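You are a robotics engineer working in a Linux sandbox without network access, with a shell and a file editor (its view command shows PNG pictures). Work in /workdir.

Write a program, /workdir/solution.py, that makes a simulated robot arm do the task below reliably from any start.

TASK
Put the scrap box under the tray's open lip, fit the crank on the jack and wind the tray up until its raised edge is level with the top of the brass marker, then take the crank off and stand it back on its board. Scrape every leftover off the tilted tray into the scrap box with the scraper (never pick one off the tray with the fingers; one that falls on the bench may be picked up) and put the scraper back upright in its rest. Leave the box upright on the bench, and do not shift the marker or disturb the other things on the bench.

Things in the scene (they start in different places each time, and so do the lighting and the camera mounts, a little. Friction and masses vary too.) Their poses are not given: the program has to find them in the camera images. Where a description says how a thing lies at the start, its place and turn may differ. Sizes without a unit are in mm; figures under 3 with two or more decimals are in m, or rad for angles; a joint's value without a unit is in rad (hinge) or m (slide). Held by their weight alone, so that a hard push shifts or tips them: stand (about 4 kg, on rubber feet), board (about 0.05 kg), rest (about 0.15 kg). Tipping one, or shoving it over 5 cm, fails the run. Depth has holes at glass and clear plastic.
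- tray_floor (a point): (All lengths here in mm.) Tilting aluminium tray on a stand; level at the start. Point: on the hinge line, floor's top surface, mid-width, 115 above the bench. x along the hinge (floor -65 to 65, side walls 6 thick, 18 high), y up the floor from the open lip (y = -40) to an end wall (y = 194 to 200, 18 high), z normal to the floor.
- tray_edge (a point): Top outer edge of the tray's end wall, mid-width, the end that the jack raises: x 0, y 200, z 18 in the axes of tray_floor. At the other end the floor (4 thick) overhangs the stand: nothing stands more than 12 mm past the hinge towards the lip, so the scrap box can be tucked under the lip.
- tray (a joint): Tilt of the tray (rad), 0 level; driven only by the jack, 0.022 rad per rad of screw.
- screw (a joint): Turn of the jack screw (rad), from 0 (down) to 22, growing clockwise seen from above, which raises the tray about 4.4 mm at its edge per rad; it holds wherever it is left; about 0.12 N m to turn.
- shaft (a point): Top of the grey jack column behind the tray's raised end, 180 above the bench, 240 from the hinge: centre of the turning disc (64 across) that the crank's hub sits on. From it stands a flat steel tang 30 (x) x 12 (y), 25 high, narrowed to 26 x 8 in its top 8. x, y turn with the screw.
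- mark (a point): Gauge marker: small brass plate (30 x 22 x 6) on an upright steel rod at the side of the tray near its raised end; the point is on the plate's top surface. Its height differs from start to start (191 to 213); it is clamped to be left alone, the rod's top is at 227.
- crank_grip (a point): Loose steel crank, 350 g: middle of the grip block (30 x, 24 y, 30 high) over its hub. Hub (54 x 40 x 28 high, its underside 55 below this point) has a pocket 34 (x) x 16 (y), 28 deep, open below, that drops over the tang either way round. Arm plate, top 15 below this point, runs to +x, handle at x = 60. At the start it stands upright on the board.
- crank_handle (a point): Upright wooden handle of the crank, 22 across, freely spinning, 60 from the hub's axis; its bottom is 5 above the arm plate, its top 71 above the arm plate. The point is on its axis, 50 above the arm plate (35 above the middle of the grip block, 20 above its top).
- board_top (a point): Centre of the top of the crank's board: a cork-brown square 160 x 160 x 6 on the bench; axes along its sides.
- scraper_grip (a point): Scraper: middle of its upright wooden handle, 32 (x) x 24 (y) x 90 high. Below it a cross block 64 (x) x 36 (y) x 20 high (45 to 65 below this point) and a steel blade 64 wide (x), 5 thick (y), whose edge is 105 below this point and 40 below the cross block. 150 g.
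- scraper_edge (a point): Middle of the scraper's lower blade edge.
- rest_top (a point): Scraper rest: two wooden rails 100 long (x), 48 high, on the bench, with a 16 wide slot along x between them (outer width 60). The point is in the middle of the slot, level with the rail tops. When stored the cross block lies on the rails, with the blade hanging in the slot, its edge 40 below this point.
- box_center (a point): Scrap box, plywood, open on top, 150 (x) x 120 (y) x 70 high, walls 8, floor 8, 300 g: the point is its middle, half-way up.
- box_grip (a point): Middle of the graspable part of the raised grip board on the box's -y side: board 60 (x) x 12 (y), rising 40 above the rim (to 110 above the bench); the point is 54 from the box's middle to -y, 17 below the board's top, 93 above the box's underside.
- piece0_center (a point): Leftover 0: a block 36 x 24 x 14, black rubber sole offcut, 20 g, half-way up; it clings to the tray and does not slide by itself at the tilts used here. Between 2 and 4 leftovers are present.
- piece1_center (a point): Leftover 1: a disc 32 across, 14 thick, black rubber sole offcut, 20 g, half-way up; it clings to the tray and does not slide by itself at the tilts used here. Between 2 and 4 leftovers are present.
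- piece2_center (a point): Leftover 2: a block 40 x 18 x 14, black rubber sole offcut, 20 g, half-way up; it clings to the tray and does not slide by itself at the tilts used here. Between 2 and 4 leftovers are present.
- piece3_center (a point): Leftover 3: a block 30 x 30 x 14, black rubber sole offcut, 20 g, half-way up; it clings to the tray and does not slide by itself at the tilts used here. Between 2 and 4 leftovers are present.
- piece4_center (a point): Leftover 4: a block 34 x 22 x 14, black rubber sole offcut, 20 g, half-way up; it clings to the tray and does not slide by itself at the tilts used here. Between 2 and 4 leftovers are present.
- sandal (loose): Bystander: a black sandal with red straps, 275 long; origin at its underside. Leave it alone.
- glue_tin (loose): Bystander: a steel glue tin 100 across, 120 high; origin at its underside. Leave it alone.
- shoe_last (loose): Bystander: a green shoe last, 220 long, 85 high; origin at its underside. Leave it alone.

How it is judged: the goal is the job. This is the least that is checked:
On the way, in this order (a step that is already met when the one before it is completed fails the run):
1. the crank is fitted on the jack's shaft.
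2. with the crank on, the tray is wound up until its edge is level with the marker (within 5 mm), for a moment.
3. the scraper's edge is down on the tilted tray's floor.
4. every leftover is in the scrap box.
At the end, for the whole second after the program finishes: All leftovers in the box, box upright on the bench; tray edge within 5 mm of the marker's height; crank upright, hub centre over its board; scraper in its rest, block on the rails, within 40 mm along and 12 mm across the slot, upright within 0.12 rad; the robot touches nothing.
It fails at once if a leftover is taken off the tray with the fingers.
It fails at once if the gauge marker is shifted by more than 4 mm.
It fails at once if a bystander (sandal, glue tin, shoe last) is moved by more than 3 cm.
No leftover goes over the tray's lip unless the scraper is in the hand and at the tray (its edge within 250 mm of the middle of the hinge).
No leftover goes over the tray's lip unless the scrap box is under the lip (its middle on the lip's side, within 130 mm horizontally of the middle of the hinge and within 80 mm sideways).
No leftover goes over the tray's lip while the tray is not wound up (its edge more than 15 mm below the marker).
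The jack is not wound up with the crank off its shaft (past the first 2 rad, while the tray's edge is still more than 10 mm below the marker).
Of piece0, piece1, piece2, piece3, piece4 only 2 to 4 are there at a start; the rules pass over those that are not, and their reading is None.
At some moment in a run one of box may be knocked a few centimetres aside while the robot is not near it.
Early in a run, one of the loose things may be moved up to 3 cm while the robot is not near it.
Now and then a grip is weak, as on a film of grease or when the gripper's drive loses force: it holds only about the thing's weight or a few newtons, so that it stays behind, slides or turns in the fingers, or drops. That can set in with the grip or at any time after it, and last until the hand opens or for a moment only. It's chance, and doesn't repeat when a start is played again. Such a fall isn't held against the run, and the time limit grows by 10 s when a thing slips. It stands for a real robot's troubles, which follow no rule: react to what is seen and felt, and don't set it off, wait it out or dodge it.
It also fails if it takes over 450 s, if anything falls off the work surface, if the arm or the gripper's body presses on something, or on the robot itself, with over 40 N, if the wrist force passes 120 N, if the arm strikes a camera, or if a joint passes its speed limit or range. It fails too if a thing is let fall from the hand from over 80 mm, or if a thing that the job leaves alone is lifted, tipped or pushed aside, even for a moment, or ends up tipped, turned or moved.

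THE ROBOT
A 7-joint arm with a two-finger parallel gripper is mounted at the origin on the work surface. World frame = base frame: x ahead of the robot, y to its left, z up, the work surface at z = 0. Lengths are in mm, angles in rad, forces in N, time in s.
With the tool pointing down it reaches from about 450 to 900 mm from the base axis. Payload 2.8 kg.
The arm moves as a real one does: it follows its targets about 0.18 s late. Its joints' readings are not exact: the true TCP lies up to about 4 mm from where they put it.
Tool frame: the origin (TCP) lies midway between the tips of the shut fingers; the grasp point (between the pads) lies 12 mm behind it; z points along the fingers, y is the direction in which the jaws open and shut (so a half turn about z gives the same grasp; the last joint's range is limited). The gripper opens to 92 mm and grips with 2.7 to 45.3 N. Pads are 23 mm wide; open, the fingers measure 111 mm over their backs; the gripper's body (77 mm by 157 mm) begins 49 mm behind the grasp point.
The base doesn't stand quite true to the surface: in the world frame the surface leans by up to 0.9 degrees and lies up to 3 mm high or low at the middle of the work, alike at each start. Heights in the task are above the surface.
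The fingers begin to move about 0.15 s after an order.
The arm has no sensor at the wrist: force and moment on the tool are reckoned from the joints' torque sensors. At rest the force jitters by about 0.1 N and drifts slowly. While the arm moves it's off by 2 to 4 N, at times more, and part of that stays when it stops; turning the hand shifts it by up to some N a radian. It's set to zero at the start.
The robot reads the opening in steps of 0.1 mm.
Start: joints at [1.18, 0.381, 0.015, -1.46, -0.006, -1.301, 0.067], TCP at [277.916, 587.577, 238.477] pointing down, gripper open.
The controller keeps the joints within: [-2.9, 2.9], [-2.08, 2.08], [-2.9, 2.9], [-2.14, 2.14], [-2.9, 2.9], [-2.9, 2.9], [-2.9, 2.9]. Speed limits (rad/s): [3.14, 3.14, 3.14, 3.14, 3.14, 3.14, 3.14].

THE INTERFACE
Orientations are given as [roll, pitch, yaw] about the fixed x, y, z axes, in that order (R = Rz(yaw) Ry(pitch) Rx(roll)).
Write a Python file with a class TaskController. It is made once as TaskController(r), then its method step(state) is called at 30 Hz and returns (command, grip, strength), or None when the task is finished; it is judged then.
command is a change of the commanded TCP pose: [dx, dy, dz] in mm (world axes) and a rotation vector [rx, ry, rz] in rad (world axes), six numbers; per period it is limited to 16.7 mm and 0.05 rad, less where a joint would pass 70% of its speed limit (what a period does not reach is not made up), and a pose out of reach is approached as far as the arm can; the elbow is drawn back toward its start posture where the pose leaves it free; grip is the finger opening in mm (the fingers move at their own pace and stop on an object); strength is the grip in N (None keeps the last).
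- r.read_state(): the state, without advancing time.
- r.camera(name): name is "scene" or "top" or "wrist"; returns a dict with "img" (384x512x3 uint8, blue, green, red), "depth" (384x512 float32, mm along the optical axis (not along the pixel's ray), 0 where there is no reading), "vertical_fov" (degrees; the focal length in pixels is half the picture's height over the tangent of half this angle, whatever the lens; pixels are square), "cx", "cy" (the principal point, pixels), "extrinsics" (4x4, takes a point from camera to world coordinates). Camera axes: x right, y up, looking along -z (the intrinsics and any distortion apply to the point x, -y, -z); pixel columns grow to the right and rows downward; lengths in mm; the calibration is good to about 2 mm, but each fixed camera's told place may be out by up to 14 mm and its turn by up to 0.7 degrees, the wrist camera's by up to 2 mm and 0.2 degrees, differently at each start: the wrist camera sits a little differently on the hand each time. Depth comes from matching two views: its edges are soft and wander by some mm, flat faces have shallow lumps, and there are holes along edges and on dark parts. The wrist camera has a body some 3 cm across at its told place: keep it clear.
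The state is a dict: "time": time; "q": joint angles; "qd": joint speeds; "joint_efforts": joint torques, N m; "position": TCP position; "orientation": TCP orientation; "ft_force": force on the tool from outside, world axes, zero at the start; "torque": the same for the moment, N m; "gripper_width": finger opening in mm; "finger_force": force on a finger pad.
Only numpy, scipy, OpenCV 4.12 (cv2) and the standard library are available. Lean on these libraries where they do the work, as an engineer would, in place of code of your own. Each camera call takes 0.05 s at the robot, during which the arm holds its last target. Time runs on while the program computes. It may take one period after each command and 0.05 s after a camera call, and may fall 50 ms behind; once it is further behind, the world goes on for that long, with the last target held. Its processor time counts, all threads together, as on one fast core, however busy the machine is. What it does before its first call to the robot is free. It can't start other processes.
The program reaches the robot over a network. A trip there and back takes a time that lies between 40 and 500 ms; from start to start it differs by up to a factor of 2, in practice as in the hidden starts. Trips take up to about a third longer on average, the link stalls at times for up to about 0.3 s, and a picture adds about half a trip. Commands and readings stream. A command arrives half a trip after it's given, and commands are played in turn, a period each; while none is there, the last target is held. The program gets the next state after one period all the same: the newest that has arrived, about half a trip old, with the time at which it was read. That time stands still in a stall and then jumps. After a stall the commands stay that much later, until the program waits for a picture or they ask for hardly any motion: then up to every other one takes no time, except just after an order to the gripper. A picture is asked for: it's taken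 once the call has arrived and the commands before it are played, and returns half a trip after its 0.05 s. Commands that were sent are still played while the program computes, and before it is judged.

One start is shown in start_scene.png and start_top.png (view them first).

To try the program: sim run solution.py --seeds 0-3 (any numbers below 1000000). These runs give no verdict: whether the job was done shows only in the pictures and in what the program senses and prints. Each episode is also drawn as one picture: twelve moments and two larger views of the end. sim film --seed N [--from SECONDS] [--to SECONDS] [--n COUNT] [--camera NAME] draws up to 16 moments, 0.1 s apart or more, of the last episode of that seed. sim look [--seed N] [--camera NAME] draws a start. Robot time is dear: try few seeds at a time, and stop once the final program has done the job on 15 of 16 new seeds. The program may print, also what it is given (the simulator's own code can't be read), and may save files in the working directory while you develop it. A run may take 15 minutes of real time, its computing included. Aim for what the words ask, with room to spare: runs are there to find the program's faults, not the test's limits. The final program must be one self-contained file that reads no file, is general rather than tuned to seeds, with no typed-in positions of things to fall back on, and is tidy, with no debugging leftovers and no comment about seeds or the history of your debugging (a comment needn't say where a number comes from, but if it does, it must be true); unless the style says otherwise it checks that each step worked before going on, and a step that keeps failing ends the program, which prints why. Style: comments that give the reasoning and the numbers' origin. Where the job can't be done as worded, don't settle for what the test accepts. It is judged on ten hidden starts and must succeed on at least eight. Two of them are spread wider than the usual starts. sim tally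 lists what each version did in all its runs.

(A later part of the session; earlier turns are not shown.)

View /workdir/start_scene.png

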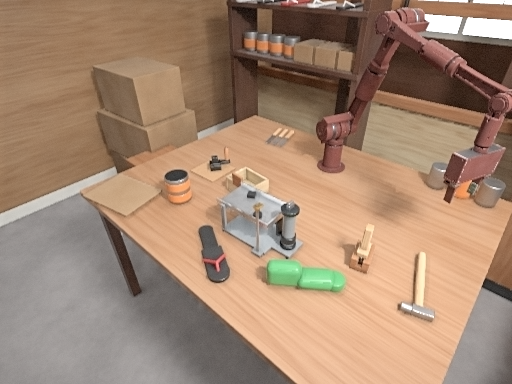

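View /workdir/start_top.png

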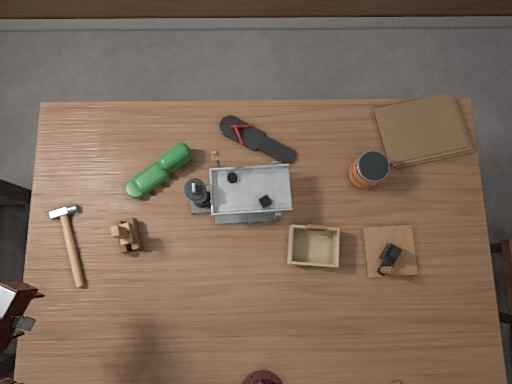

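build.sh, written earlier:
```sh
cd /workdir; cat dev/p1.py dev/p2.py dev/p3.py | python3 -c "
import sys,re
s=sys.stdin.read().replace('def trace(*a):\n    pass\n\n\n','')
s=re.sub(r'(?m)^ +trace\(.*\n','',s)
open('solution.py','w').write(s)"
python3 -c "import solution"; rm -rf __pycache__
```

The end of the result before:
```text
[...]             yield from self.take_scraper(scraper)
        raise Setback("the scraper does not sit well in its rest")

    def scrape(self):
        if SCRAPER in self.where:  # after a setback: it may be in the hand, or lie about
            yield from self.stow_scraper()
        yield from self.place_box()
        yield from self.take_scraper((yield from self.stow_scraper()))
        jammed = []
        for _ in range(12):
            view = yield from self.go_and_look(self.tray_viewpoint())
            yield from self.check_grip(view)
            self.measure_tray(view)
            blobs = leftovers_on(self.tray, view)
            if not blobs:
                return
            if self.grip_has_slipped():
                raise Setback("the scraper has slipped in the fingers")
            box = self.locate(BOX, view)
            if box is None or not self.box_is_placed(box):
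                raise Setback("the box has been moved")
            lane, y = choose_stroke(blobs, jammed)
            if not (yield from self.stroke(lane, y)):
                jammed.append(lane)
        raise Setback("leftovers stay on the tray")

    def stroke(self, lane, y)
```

```bash
cd /workdir && bash dev/build.sh && wc -l solution.py && sim tally solution.py | tail -20; cat dev/ends.py; ls pics | tail
```

```bash
cd /workdir && sed -n 1,620p solution.py
```

```text
1686 solution.py
versions 1-10: 13 runs
version 11, dev/run1.py: 1 runs, on seeds 10; peak wrist force 11 N, highest fall 281 mm, largest shift of a thing to be left alone 0 mm
version 12, dev/run1.py: 1 runs, on seeds 12; peak wrist force 11 N, highest fall 28 mm, largest shift of a thing to be left alone 0 mm
version 13, dev/run2.py: 1 runs, on seeds 13; peak wrist force 26 N, highest fall 56 mm, largest shift of a thing to be left alone 8 mm
version 14, dev/run4.py: 1 runs, on seeds 14; peak wrist force 14 N, highest fall 0 mm, largest shift of a thing to be left alone 0 mm
version 15, dev/run3.py: 1 runs, on seeds 11; peak wrist force 11 N, highest fall 175 mm, largest shift of a thing to be left alone 0 mm
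version 16, dev/snap.py: 40 runs, on seeds 14-53; peak wrist force 0 N, highest fall 0 mm, largest shift of a thing to be left alone 0 mm
version 17, dev/snap.py: 40 runs, on seeds 14-53; peak wrist force 0 N, highest fall 0 mm, largest shift of a thing to be left alone 0 mm
version 18, dev/run.py: 4 runs, on seeds 32,42,52-53; peak wrist force 16 N, highest fall 72 mm, largest shift of a thing to be left alone 0 mm
version 19, dev/run4.py: 1 runs, on seeds 40; peak wrist force 16 N, highest fall 120 mm, largest shift of a thing to be left alone 0 mm
version 20, dev/run2.py: 1 runs, on seeds 28; peak wrist force 8 N, highest fall 66 mm, largest shift of a thing to be left alone 0 mm
version 21, dev/run1.py: 1 runs, on seeds 13; peak wrist force 16 N, highest fall 53 mm, largest shift of a thing to be left alone 0 mm
version 22, dev/run3.py: 1 runs, on seeds 14; peak wrist force 15 N, highest fall 53 mm, largest shift of a thing to be left alone 0 mm
The program as it stands hasn't run.
import sys,cv2,numpy as np
ims=[cv2.resize(cv2.imread(f)[675:],None,fx=.8,fy=.8,interpolation=cv2.INTER_AREA) for f in sys.argv[1:]]
for im,f in zip(ims,sys.argv[1:]): cv2.putText(im,f[5:],(120,20),0,.6,(0,255,255),2)
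if len(ims)%2: ims.append(ims[0]*0)
cv2.imwrite('m.png',np.vstack([np.hstack(ims[i:i+2]) for i in range(0,len(ims),2)]))
look_3.png
look_4.png
look_5.png
look_6.png
look_7.png
look_8.png
part_0_1.png
part_1_5.png
part_2_6.png
part_3_7.png
```

```text
"""Tilting tray job: box under the lip, crank the tray up, scrape it clean, tidy up.

Units are mm, rad, N and s. Poses are 4x4 matrices in the bench frame (the
robot's frame, levelled so that the bench is z = 0). Sizes of things and of the
hand come from the task description unless a comment says otherwise.

The top camera only tells roughly where things are. Everything that is gripped
or fitted is measured with the wrist camera, by fitting its known shape to the
depth picture and to the edges in the colour picture. Each step starts by
looking at how things stand and ends by looking at its result, so a step that
went wrong (a slip, a knock) is simply run again.
"""
import cv2
import numpy as np
from scipy import ndimage
from scipy.spatial.transform import Rotation

cv2.setNumThreads(1)  # processor time counts over all threads


class Setback(Exception):
    """A step did not work this time; it may be tried again."""


class Failure(Exception):
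    """The job cannot be finished."""


# ------------------------------------------------------------------ poses

def pose(x=0.0, y=0.0, z=0.0, yaw=0.0, roll=0.0, pitch=0.0):
    T = np.eye(4)
    T[:3, :3] = Rotation.from_euler("xyz", [roll, pitch, yaw]).as_matrix()
    T[:3, 3] = x, y, z
    return T


DOWN = pose(roll=np.pi)  # tool pointing down, its x along the x of the frame before it
HALF_TURN = pose(yaw=np.pi)
inv = np.linalg.inv


def apply(T, points):
    return np.asarray(points, float) @ T[:3, :3].T + T[:3, 3]


def raised(T, dz):
    return pose(z=dz) @ T


def wrap(angle):
    return (angle + np.pi) % (2 * np.pi) - np.pi


def yaw_of(T):
    return np.arctan2(T[1, 0], T[0, 0])


def lean_of(T):
    return np.arccos(np.clip(T[2, 2], -1, 1))


def upright(T, z=None):
    return pose(T[0, 3], T[1, 3], T[2, 3] if z is None else z, yaw_of(T))


def gap(A, B):
    """Distance and angle between two poses."""
    D = inv(A) @ B
    return np.linalg.norm(D[:3, 3]), Rotation.from_matrix(D[:3, :3]).magnitude()


def nudged(T, step, pivot):
    """T shifted by step[:3] and turned by the rotation vector step[3:] about a point."""
    D = np.eye(4)
    D[:3, :3] = Rotation.from_rotvec(step[3:]).as_matrix()
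    D[:3, 3] = pivot - D[:3, :3] @ pivot + step[:3]
    return D @ T


# ----------------------------------------------------------------- shapes

def spaced(lo, hi, step):
    """Middles of equal cells, about `step` long, between lo and hi."""
    n = max(1, int(round((hi - lo) / step)))
    return lo + (np.arange(n) + 0.5) * (hi - lo) / n


class Block:
    def __init__(self, size_x, size_y, z0, z1, x=0.0, y=0.0):
        self.mid = np.array([x, y, (z0 + z1) / 2])
        self.half = np.array([size_x, size_y, z1 - z0]) / 2

    def distance(self, p):
        q = np.abs(p - self.mid) - self.half
        return np.linalg.norm(np.maximum(q, 0), axis=-1) + np.minimum(q.max(-1), 0)

    def faces(self, step):
        """Rows of (point, outward normal)."""
        for k in range(3):
            for side in (-1, 1):
                axes = [[side * h] if i == k else spaced(-h, h, step) for i, h in enumerate(self.half)]
                p = np.stack(np.meshgrid(*axes), -1).reshape(-1, 3) + self.mid
                yield np.hstack([p, np.tile(side * np.eye(3)[k], (len(p), 1))])

    def edges(self, step):
        """Rows of (point, tangent, the normals of the two faces that meet)."""
        for k in range(3):
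            for a in (-1, 1):
                for b in (-1, 1):
                    t, n1, n2 = np.roll(np.eye(3), -k, 0) * [[1], [a], [b]]
                    s = spaced(-self.half[k], self.half[k], step)
                    p = self.mid + (n1 + n2) * self.half + np.outer(s, t)
                    yield np.hstack([p, np.tile(np.r_[t, n1, n2], (len(p), 1))])


class Cylinder:
    def __init__(self, across, z0, z1, x=0.0):
        self.mid = np.array([x, 0.0, (z0 + z1) / 2])
        self.radius, self.half = across / 2, (z1 - z0) / 2

    def distance(self, p):
        p = p - self.mid
        a, b = np.hypot(p[..., 0], p[..., 1]) - self.radius, np.abs(p[..., 2]) - self.half
        return np.hypot(np.maximum(a, 0), np.maximum(b, 0)) + np.minimum(np.maximum(a, b), 0)

    @staticmethod
    def ring(radius, step):
        a = spaced(0, 2 * np.pi, step / radius)
        return np.c_[np.cos(a), np.sin(a), 0 * a]

    def faces(self, step):
        n = self.ring(self.radius, step)
        for z in spaced(-self.half, self.half, step):
            yield np.hstack([self.mid + n * self.radius + [0, 0, z], n])
        for side in (-1, 1):
            for r in spaced(0, self.radius, step):
                p = self.mid + self.ring(r, step) * r + [0, 0, side * self.half]
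                yield np.hstack([p, np.tile([0, 0, side], (len(p), 1))])

    def edges(self, step):
        n = self.ring(self.radius, step)
        for side in (-1, 1):
            p = self.mid + n * self.radius + [0, 0, side * self.half]
            yield np.hstack([p, np.cross([0, 0, 1], n), n, np.tile([0, 0, side], (len(p), 1))])


class Shape:
    """A rigid thing made of blocks and cylinders, with samples of its faces and edges."""

    def __init__(self, name, parts, step=3.0, symmetry=1):
        self.name, self.parts, self.symmetry = name, parts, symmetry
        f = np.vstack([rows for part in parts for rows in part.faces(step)])
        f = f[self.distance(f[:, :3] + 0.5 * f[:, 3:]) > 0.25]  # not buried in another part
        self.skin, self.normals = f[:, :3], f[:, 3:]
        self.middle = self.skin.mean(0)
        self.reach = np.linalg.norm(self.skin - self.middle, axis=1).max()
        # An edge is real only if no other part carries either of its faces on.
        e = np.vstack([rows for part in parts for rows in part.edges(step)])
        p, n1, n2 = e[:, :3], e[:, 6:9], e[:, 9:]
        real = np.minimum(self.distance(p + n1 - 0.5 * n2), self.distance(p + n2 - 0.5 * n1)) > 0.25
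        self.edge, self.tangent = p[real], e[real, 3:6]

    def distance(self, p):
        return np.min([part.distance(p) for part in self.parts], axis=0)

    def visible(self, points, eye):
        """Which of the shape's own points it does not hide from the eye."""
        ray = eye - points
        ray /= np.linalg.norm(ray, axis=1, keepdims=True)
        along = np.array([1, 2.5, 5, 8, 12, 16, 21, 27, 34, 42, 51, 61, 72, 84, 97.0])
        return self.distance(points[:, None] + ray[:, None] * along[:, None]).min(1) > 0


# Origins: the underside of box, crank, rest and board, the scraper's edge, the
# tray's hinge, the top of the jack's disc. The crank's arm and the disc's
# thickness are not in the description; they were read off wrist pictures.
BOX = Shape("box", [Block(150, 120, 0, 8), Block(150, 8, 0, 70, y=56), Block(150, 8, 0, 70, y=-56),
                    Block(8, 120, 0, 70, x=71), Block(8, 120, 0, 70, x=-71),
                    Block(60, 12, 70, 110, y=-54)], step=5)
CRANK = Shape("crank", [Block(54, 40, 0, 40), Block(74, 26, 32, 40, x=37), Block(30, 24, 40, 70),
                        Cylinder(22, 45, 111, x=60)])
SCRAPER = Shape("scraper", [Block(64, 5, 0, 40), Block(64, 36, 40, 60), Block(32, 24, 60, 150)], symmetry=2)
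REST = Shape("rest", [Block(100, 22, 0, 48, y=19), Block(100, 22, 0, 48, y=-19)], symmetry=2)
STORED = Shape("scraper in its rest", REST.parts + [Block(64, 36, 48, 68), Block(32, 24, 68, 158)], symmetry=2)
BOARD = Shape("board", [Block(160, 160, 0, 6)], step=5, symmetry=4)
TRAY = Shape("tray", [Block(142, 240, -4, 0, y=80), Block(6, 240, -4, 18, x=68, y=80),
                      Block(6, 240, -4, 18, x=-68, y=80), Block(142, 6, -4, 18, y=197)], step=5)
JACK = Shape("jack", [Cylinder(64, -10, 0), Block(30, 12, 0, 17), Block(26, 8, 17, 25)], step=2, symmetry=2)
STAND = Shape("stand", TRAY.parts + [Block(56, 56, 57, 65, y=240)], step=5)

HINGE_HEIGHT, DISC_HEIGHT, JACK_Y = 115.0, 180.0, 240.0


# ------------------------------------------------------------------ vision

CELL = 4.0  # height maps: cell size, and the patch of bench that the arm can work on
MAP_CORNER = np.array([100.0, -720.0])
MAP_SIZE = (225, 360)


def cells(xy):
    """Map indices of points, clamped to the map."""
    ij = np.clip(((xy - MAP_CORNER) / CELL).astype(int), 0, np.array(MAP_SIZE) - 1)
    return ij[..., 0], ij[..., 1]


CELL_XY = MAP_CORNER + CELL * (np.stack(np.indices(MAP_SIZE), -1) + 0.5)


def height_map(points):
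    """Highest point over each cell, NaN where nothing was seen."""
    heights = np.full(MAP_SIZE, np.nan)
    points = points[np.argsort(points[:, 2])]
    heights[cells(points[:, :2])] = points[:, 2]
    heights[[0, -1], :] = heights[:, [0, -1]] = np.nan  # the rim collects whatever lies outside
    return heights


def stamped(heights, shape, T):
    return np.fmax(heights, height_map(apply(T, shape.skin)))


def fit_plane(points, bands):
    """z = a x + b y + c through the bulk of the points, in ever narrower bands."""
    A, z = np.c_[points[:, :2], np.ones(len(points))], points[:, 2]
    k = np.array([0, 0, np.median(z)])
    for band in bands:
        near = np.abs(z - A @ k) < band
        k = np.linalg.lstsq(A[near], z[near], rcond=None)[0]
    return k


class View:
    """One colour and depth picture, with the camera's pose in the bench frame."""

    def __init__(self, shot, camera, tool=None, opening=0.0):
        self.img, self.depth = shot["img"], shot["depth"]
        rows, columns = self.depth.shape
        self.focal = rows / 2 / np.tan(np.radians(shot["vertical_fov"]) / 2)
        self.centre = np.array([shot["cx"], shot["cy"]])
        v, u = np.mgrid[:rows, :columns]
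        self.rays = np.dstack([(u - shot["cx"]) / self.focal, (shot["cy"] - v) / self.focal, -np.ones(u.shape)])
        self.tool = tool
        self.place(camera)
        self.free = np.ones(self.depth.shape, bool) if tool is None else ~self.hand_pixels(opening)
        # At an outline, depth slides from the near surface to the far one. Such
        # pixels belong to neither: drop those that step over 6 pixel widths.
        filled = cv2.medianBlur(self.depth, 3)
        span = cv2.morphologyEx(filled, cv2.MORPH_GRADIENT, np.ones((3, 3), np.uint8))
        self.good = self.free & (self.depth > 0) & (span < 12 * self.depth / self.focal)
        self.smooth = cv2.GaussianBlur(self.img.astype(np.float32), (0, 0), 0.7)

    def place(self, camera):
        self.camera = camera
        self.xyz = apply(camera, self.rays * self.depth[..., None])

    def project(self, points):
        """Pixels and depths of points."""
        p = apply(inv(self.camera), points)
        depth = np.maximum(-p[..., 2], 1.0)
        return self.centre + self.focal * p[..., :2] * [1, -1] / depth[..., None], depth

    def hand_pixels(self, opening):
        """Pixels that show the hand: body, finger carriages and fingers, as measured in wrist depth."""
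        w = opening / 2
        mask = np.zeros(self.depth.shape, np.uint8)
        for xs, ys, zs in (((-20, 22), (-80, 80), (-125, -80)),
                           ((-20, 20), (w, w + 32), (-85, -66)), ((-20, 20), (-w, -w - 32), (-85, -66)),
                           ((-11.5, 11.5), (w, w + 10), (-80, 0)), ((-11.5, 11.5), (-w, -w - 10), (-80, 0))):
            corners = np.stack(np.meshgrid(xs, ys, zs), -1).reshape(-1, 3)
            pixels = self.project(apply(self.tool, corners))[0]
            cv2.fillConvexPoly(mask, cv2.convexHull(pixels.astype(np.int32)), 1)
        return cv2.dilate(mask, np.ones((13, 13), np.uint8)) > 0

    def pixels_of(self, points):
        """Row and column under each point, whether that is in the picture, and the points' depths."""
        uv, depth = self.project(points)
        whole = np.rint(uv).astype(int)
        inside = np.clip(whole, 0, np.array(self.depth.shape[::-1]) - 1)
        return (inside[:, 1], inside[:, 0]), (inside == whole).all(1), depth

    def points(self):
        return self.xyz[self.good]

    def bench_plane(self, band=20.0):
        p = self.points()[::7]
        return fit_plane(p[np.abs(p[:, 2]) < band], band * np.array([0.5, 0.25, 0.12, 0.12]))


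def match(shape, z, heights, near=None, radius=0.0, blur=2.0):
    """Best upright pose of a shape, with its origin at height z, in a height map.

    Returns the pose and a cost: 0 for a perfect match, 1 for bare bench.
    """
    half = int((np.linalg.norm(shape.skin[:, :2], axis=1).max() + 16) / CELL) + 1
    # The shape seen from above, drawn at 1 mm so that it can be turned cleanly.
    fine = (np.arange((2 * half + 1) * int(CELL)) + 0.5) - (half + 0.5) * CELL
    x, y = np.meshgrid(fine, fine, indexing="ij")
    top = np.zeros(x.shape, np.float32)
    for part in shape.parts:
        inside = part.distance(np.dstack([x, y, np.full(x.shape, part.mid[2])])) <= 0
        top[inside] = np.maximum(top[inside], z + part.mid[2] + np.ravel(part.half)[-1])
    zone = cv2.dilate((top > 0).astype(np.float32), cv2.getStructuringElement(cv2.MORPH_ELLIPSE, (29, 29)))
    layers = np.dstack([cv2.GaussianBlur(top, (0, 0), blur), zone])

    allowed = np.ones(MAP_SIZE, bool)
    if near is not None:
        allowed = np.linalg.norm(CELL_XY - near[:2], axis=-1) <= radius
    i, j = np.nonzero(allowed)
    i0, i1, j0, j1 = i.min(), i.max() + 1, j.min(), j.max() + 1
    patch = np.pad(heights, half)[i0:i1 + 2 * half, j0:j1 + 2 * half]
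    seen, h = np.isfinite(patch).astype(np.float32), np.nan_to_num(patch).astype(np.float32)

    best = (np.inf, None)
    for yaw in np.arange(0, 2 * np.pi / shape.symmetry, np.radians(7.5)):
        turn = cv2.getRotationMatrix2D(((len(fine) - 1) / 2,) * 2, np.degrees(yaw), 1)
        t, m = cv2.split(cv2.resize(cv2.warpAffine(layers, turn, top.shape), (2 * half + 1,) * 2,
                                    interpolation=cv2.INTER_AREA))
        energy = m * t * t
        # Squared height error where the map was seen; unseen cells cost 0.4 of bare bench.
        cost = (cv2.matchTemplate(h * h, m, cv2.TM_CCORR) - 2 * cv2.matchTemplate(h, m * t, cv2.TM_CCORR)
                + 0.6 * cv2.matchTemplate(seen, energy, cv2.TM_CCORR)) / energy.sum() + 0.4
        cost[~allowed[i0:i1, j0:j1]] = np.inf
        a, b = np.unravel_index(cost.argmin(), cost.shape)
        if cost[a, b] < best[0]:
            best = (cost[a, b], pose(*CELL_XY[i0 + a, j0 + b], z, yaw))
    return best[1], best[0]


def likely_places(heights):
    """For box, crank and stored scraper: the poses that match the top camera's height map, the best first."""
    # Wide unseen patches and wide flat things, such as a stack of sheets, half match
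    # anything: count them as bare bench, and so all that is out of reach.
    heights = np.where(ndimage.binary_opening(np.isnan(heights), np.ones((22, 22))), 0, heights)
    heights = heights - ndimage.grey_opening(ndimage.grey_closing(np.nan_to_num(heights), 3), int(140 / CELL))
    heights[np.linalg.norm(CELL_XY, axis=-1) > 900] = 0
    found = {}
    for shape, z in ((BOX, 0), (STORED, 0), (CRANK, 6)):
        rest, ranked = heights.copy(), []
        for _ in range(3):
            T, cost = match(shape, z, rest, blur=6)
            around = np.linalg.norm(CELL_XY - apply(T, shape.middle)[:2], axis=-1) < shape.reach + 15
            # Blurred as they are, the things differ most in how high they reach; and no two share a place.
            cost += max(abs(np.nanmax(heights[around], initial=0) - z - shape.skin[:, 2].max()) - 15, 0) / 150
            cost += 0.2 * any(gap(T, places[0])[0] < 110 for places in found.values())
            ranked.append((cost, T))
            rest[around] = 0
        ranked.sort(key=lambda pair: pair[0])
        found[shape] = [T for _, T in ranked]
    return found


# The ways a fit may move a thing, as columns of (shift, turn).
ANY_WAY = np.eye(6)
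STANDING = ANY_WAY[:, [0, 1, 2, 5]]


def between_pads(tool):
    """Between flat pads a thing can only slide along them and turn about the line of the jaws."""
    x, y, z = tool[:3, :3].T
    return np.c_[np.r_[x, 0, 0, 0], np.r_[z, 0, 0, 0], np.r_[0, 0, 0, y]]


def solve_step(rows, residuals, weights, ways):
    """Weighted least squares for (shift, turn), lightly damped against what the picture leaves open."""
    normal = rows.T @ (rows * weights[:, None]) + np.diag([0.02] * 3 + [20.0] * 3)
    return ways @ np.linalg.solve(ways.T @ normal @ ways, ways.T @ rows.T @ (weights * residuals))


def tukey(residuals, limit):
    return np.maximum(1 - (residuals / limit) ** 2, 0) ** 2


def settle(shape, T, points, ways, limits=(12, 12, 8, 8, 5, 5, 4, 4)):
    """Pull a shape onto nearby depth points (ICP on its distance field)."""
    points = points[np.linalg.norm(points - apply(T, shape.middle), axis=1) < shape.reach + 2 * limits[0]]
    points = points[shape.distance(apply(inv(T), points)) < 1.5 * limits[0]]
    points = points[::len(points) // 700 + 1]
    probes = 0.3 * np.vstack([np.zeros(3), np.eye(3)])[:, None]
    for limit in limits:
        d = shape.distance(apply(inv(T), points) + probes)
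        normals = (d[1:] - d[0]).T / 0.3 @ T[:3, :3].T
        pivot = apply(T, shape.middle)
        rows = np.hstack([normals, np.cross(points - pivot, normals)])
        T = nudged(T, solve_step(rows, d[0], tukey(d[0], limit), ways), pivot)
    return T


def facing(shape, T, view):
    """Samples of the shape's faces that the camera should see, and their normals."""
    eye = apply(inv(T), view.camera[:3, 3])
    ray = eye - shape.skin
    front = (ray * shape.normals).sum(1) > 0.2 * np.linalg.norm(ray, axis=1)
    skin, normals = shape.skin[front], shape.normals[front]
    seen = shape.visible(skin, eye)
    return skin[seen], normals[seen]


def agreement(shape, T, view):
    """Share of the shape's visible surface that the depth picture bears out.

    Surface hidden behind something nearer says little, so it counts for a third.
    """
    skin, normals = facing(shape, T, view)
    p = apply(T, skin)
    at, inside, depth = view.pixels_of(p)
    good = inside & view.good[at]
    hit = good & (np.abs(((view.xyz[at] - p) * (normals @ T[:3, :3].T)).sum(1)) < 2.5)
    hidden = good & ~hit & (view.depth[at] < depth)
    return hit.sum() / max(good.sum() - 2 / 3 * hidden.sum(), 0.2 * len(p), 1)


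def refine(shape, T, view, ways):
    """Fine fit: faces to the depth picture (for height), edges to the colour picture (for place and turn)."""
    skin, normals = facing(shape, T, view)
    seen = shape.visible(shape.edge, apply(inv(T), view.camera[:3, 3]))
    edge, tangent = shape.edge[seen], shape.tangent[seen]
    offsets = np.arange(-5, 5.1, 0.5)
    for width in (3.0, 2.5, 2.0, 1.5, 1.2, 1.0, 1.0):  # pixels within which an edge is expected
        pivot = apply(T, shape.middle)
        p, n = apply(T, skin), normals @ T[:3, :3].T
        at, inside, _ = view.pixels_of(p)
        face_error = ((view.xyz[at] - p) * n).sum(1)
        # Soft depth edges make upright faces untrustworthy; the colour edges do their work.
        square_on = (n @ view.camera[:3, 2]) ** 2
        face_weight = inside * view.good[at] * tukey(face_error, 1 + width) * square_on
        face_rows = np.hstack([n, np.cross(p - pivot, n)])

        p, t = apply(T, edge), tangent @ T[:3, :3].T
        uv = view.project(p)[0]
        along = view.project(p + t)[0] - uv
        along /= np.linalg.norm(along, axis=1, keepdims=True) + 1e-9
        across = along[:, ::-1] * [1, -1]
        grid = uv[:, None] + across[:, None] * offsets[:, None]
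        profile = sum(cv2.remap(view.smooth, (grid + k * along[:, None]).astype(np.float32), None,
                                cv2.INTER_LINEAR, borderMode=cv2.BORDER_REPLICATE) for k in (-1.5, 0, 1.5)) / 3
        slope = np.linalg.norm(np.gradient(profile, 0.5, axis=1), axis=2)
        peak = slope >= ndimage.maximum_filter1d(slope, 3, axis=1)
        k = (peak * np.sqrt(slope) * np.exp(-0.5 * (offsets / width) ** 2)).argmax(1)
        at, inside, depth = view.pixels_of(p)
        covered = view.good[at] & (view.depth[at] < depth - 15)
        contrast = np.clip(slope[np.arange(len(k)), k] / 15, 0, 1)
        edge_weight = (inside & view.free[at] & ~covered) * contrast * tukey(offsets[k], 2 * width)
        pull = np.stack([((view.project(p + e)[0] - uv) * across).sum(1) for e in np.eye(3)], 1)
        edge_rows = np.hstack([pull, np.cross(p - pivot, pull)])

        step = solve_step(np.vstack([face_rows, edge_rows]), np.r_[face_error, offsets[k]],
                          np.r_[face_weight, edge_weight], ways)
        T = nudged(T, step, pivot)
    return T


def fit(shape, guess, view, points, ways=STANDING):
    """Pose of a shape from a guess within some mm, and how well the picture agrees with it."""
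    T = refine(shape, settle(shape, guess, points, ways), view, ways)
    return T, agreement(shape, T, view)


def fit_fallen(shape, points, view):
    """Pose of a shape lying any way up in a cluster of points: each face up, turned in steps of 30 degrees."""
    few = points[::len(points) // 200 + 1]
    tried = []
    for roll, pitch in ((0, 0), (0, 0.6), (np.pi / 2, 0), (-np.pi / 2, 0), (0, np.pi / 2), (0, -np.pi / 2), (np.pi, 0)):
        for yaw in np.arange(12) * np.pi / 6:
            T = pose(yaw=yaw, roll=roll, pitch=pitch)
            top = shape.skin[shape.normals @ T[2, :3] > 0.5]
            T[:3, 3] = few.mean(0) - apply(T, top.mean(0))
            T = settle(shape, T, few, ANY_WAY, (40, 40, 25, 15, 10, 6, 5))
            tried.append((tukey(shape.distance(apply(inv(T), few)), 5).mean(), T))
    tried.sort(key=lambda pair: -pair[0])
    fits = [fit(shape, T, view, points, ANY_WAY) for _, T in tried[:5]]
    # A good pose both agrees with the picture and accounts for the cluster.
    return max(((T, quality * np.mean(shape.distance(apply(inv(T), few)) < 4) ** 0.5) for T, quality in fits),
               key=lambda pair: pair[1])


# --------------------------------------------------------------------- arm

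PERIOD = 1 / 30
FAST, BRISK, SLOW, CREEP = 300.0, 110.0, 40.0, 8.0  # mm/s
TURN_RATE = 1.1  # rad/s; the interface allows 1.5
OPEN, FIRM = 92.0, 45.0
# Fitted to logged joint angles: shoulder height, upper arm plus forearm (about
# equal), wrist to TCP. At its stop the elbow leaves 466 from shoulder to wrist.
SHOULDER, ARM_LENGTH, HAND_LENGTH = np.array([0, 0, 210.5]), 971.5, 295.4
WRIST_RANGE = (480.0, 930.0)


def coordinates(tool):
    """Tool pose as (x, y, z, yaw, lean x, lean y), the lean in axes that turn with the yaw.

    The yaw is counted from the arm's own bearing, so that moving straight
    through these coordinates never winds the last joint past its stops.
    """
    R = (tool @ DOWN)[:3, :3]
    axis = np.cross([0, 0, 1], R[:, 2])
    lean = axis / (np.linalg.norm(axis) + 1e-12) * np.arccos(np.clip(R[2, 2], -1, 1))
    bearing = np.arctan2(tool[1, 3], tool[0, 3])
    yaw = bearing + wrap(yaw_of(Rotation.from_rotvec(-lean).as_matrix() @ R) - bearing)
    return np.r_[tool[:3, 3], yaw, (lean @ pose(yaw=yaw)[:3, :3])[:2]]


def tool_pose(c):
    return pose(*c[:4]) @ nudged(DOWN, np.r_[0, 0, 0, c[4:], 0], np.zeros(3))


def out_of_reach(wrist):
    """By how much a wrist position lies outside the arm's range."""
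    d = np.linalg.norm(wrist - SHOULDER, axis=-1)
    return np.maximum(np.maximum(WRIST_RANGE[0] - d, d - WRIST_RANGE[1]), 0)


def within_reach(tool, least=WRIST_RANGE[0]):
    """The tool pose, raised if it is too near the base for the elbow."""
    x, y, z = apply(tool, [0, 0, -HAND_LENGTH]) - SHOULDER
    if np.linalg.norm([x, y, z]) >= least:
        return tool
    return raised(tool, np.sqrt(least ** 2 - x * x - y * y) - z)


def strain(tool):
    """How hard a tool pose is on the arm: 1 or more is too near a joint's stop or a straight wrist."""
    wrist = apply(tool, [0, 0, -HAND_LENGTH])
    d = wrist - SHOULDER
    bearing = np.arctan2(d[1], d[0])
    slope = np.arctan2(d[2], np.hypot(d[0], d[1])) - np.arccos(min(np.linalg.norm(d) / ARM_LENGTH, 1))
    forearm, sideways = pose(yaw=bearing, pitch=-slope)[:3, :2].T
    hinge = np.cross(forearm, tool[:3, 2])
    bend = np.arccos(np.clip(forearm @ tool[:3, 2], -1, 1))
    twist = np.arccos(np.clip(hinge @ sideways / (np.linalg.norm(hinge) + 1e-9), -1, 1))
    spin = max(abs(np.arctan2(hinge @ tool[:3, 0], -hinge @ tool[:3, 1])), abs(bearing - coordinates(tool)[3]))
    return max(spin / 2.65, twist / 1.2, 0.45 / max(bend, 0.01), np.sqrt(out_of_reach(wrist) / 10))


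def either_way(tool):
    return min(tool, tool @ HALF_TURN, key=strain)


class Arm:
    """Motion, gripper and wrist camera. Methods that take time are generators of commands."""

    def __init__(self, robot):
        self.robot = robot
        self.state = None
        self.level = np.eye(4)  # robot frame to bench frame
        self.target = None  # the sum of all commands so far
        self.opening, self.strength = OPEN, FIRM
        self.forces = []
        self.mounts = []  # camera in the tool frame, as told with each picture
        self.camera_shift = np.zeros(3)  # measured error of that, tool frame

    def update(self, state):
        self.state = state
        self.forces = self.forces[-3:] + [np.array(state["ft_force"])]
        if self.target is None:
            self.target = self.measured()

    def measured(self):
        roll, pitch, yaw = self.state["orientation"]
        return self.level @ pose(*self.state["position"], yaw, roll, pitch)

    def force(self):
        return np.mean(self.forces, axis=0)

    def width(self):
        return self.state["gripper_width"]

    def grip_is_weak(self):
        return self.state["finger_force"] < 0.7 * self.strength

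    def send(self, tool):
        back = self.level[:3, :3].T
        shift = back @ (tool[:3, 3] - self.target[:3, 3])
        turn = back @ Rotation.from_matrix(tool[:3, :3] @ self.target[:3, :3].T).as_rotvec()
        self.target = tool
        yield np.r_[shift, turn]

    def wait(self, seconds):
        for _ in range(int(round(seconds / PERIOD))):
            yield np.zeros(6)

    def plan(self, legs):
        """Poses, one a period, through (pose, speed) legs; two moving averages round starts and corners."""
        path = [coordinates(self.target)]
        for tool, speed in legs:
            a, b = path[-1], coordinates(tool)
            seconds = max(np.linalg.norm((b - a)[:3]) / speed, np.linalg.norm((b - a)[3:]) / TURN_RATE)
            path.extend(np.linspace(a, b, int(seconds / PERIOD) + 2)[1:])
        path = np.pad(path, ((5, 5), (0, 0)), "edge")
        for _ in range(2):
            path = ndimage.uniform_filter1d(path, 5, axis=0, mode="nearest")
        return [within_reach(tool_pose(c), WRIST_RANGE[0] - 10) for c in path]

    def move(self, *legs):
        for tool in self.plan(legs):
            yield from self.send(tool)

    def arrived(self):
        distance, angle = gap(self.measured(), self.target)
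        return distance < 1.0 and angle < 0.01

    def settle(self):
        """Wait until the readings, which are late, show the arm at its target or at rest."""
        trail = []
        while not self.arrived() and len(trail) < 75:
            trail.append(self.measured())
            if len(trail) > 30 and gap(trail[-1], trail[-15])[0] < 0.1:
                break
            yield from self.wait(PERIOD)

    def resync(self):
        """In free space the arm ends exactly on its target, so its reading corrects our sum of commands."""
        trail = []
        while len(trail) < 45 or (gap(trail[-1], trail[-18])[0] > 0.1 and len(trail) < 150):
            yield from self.wait(PERIOD)
            trail.append(self.measured())
        self.target = trail[-1]

    def guarded(self, path, alarm):
```

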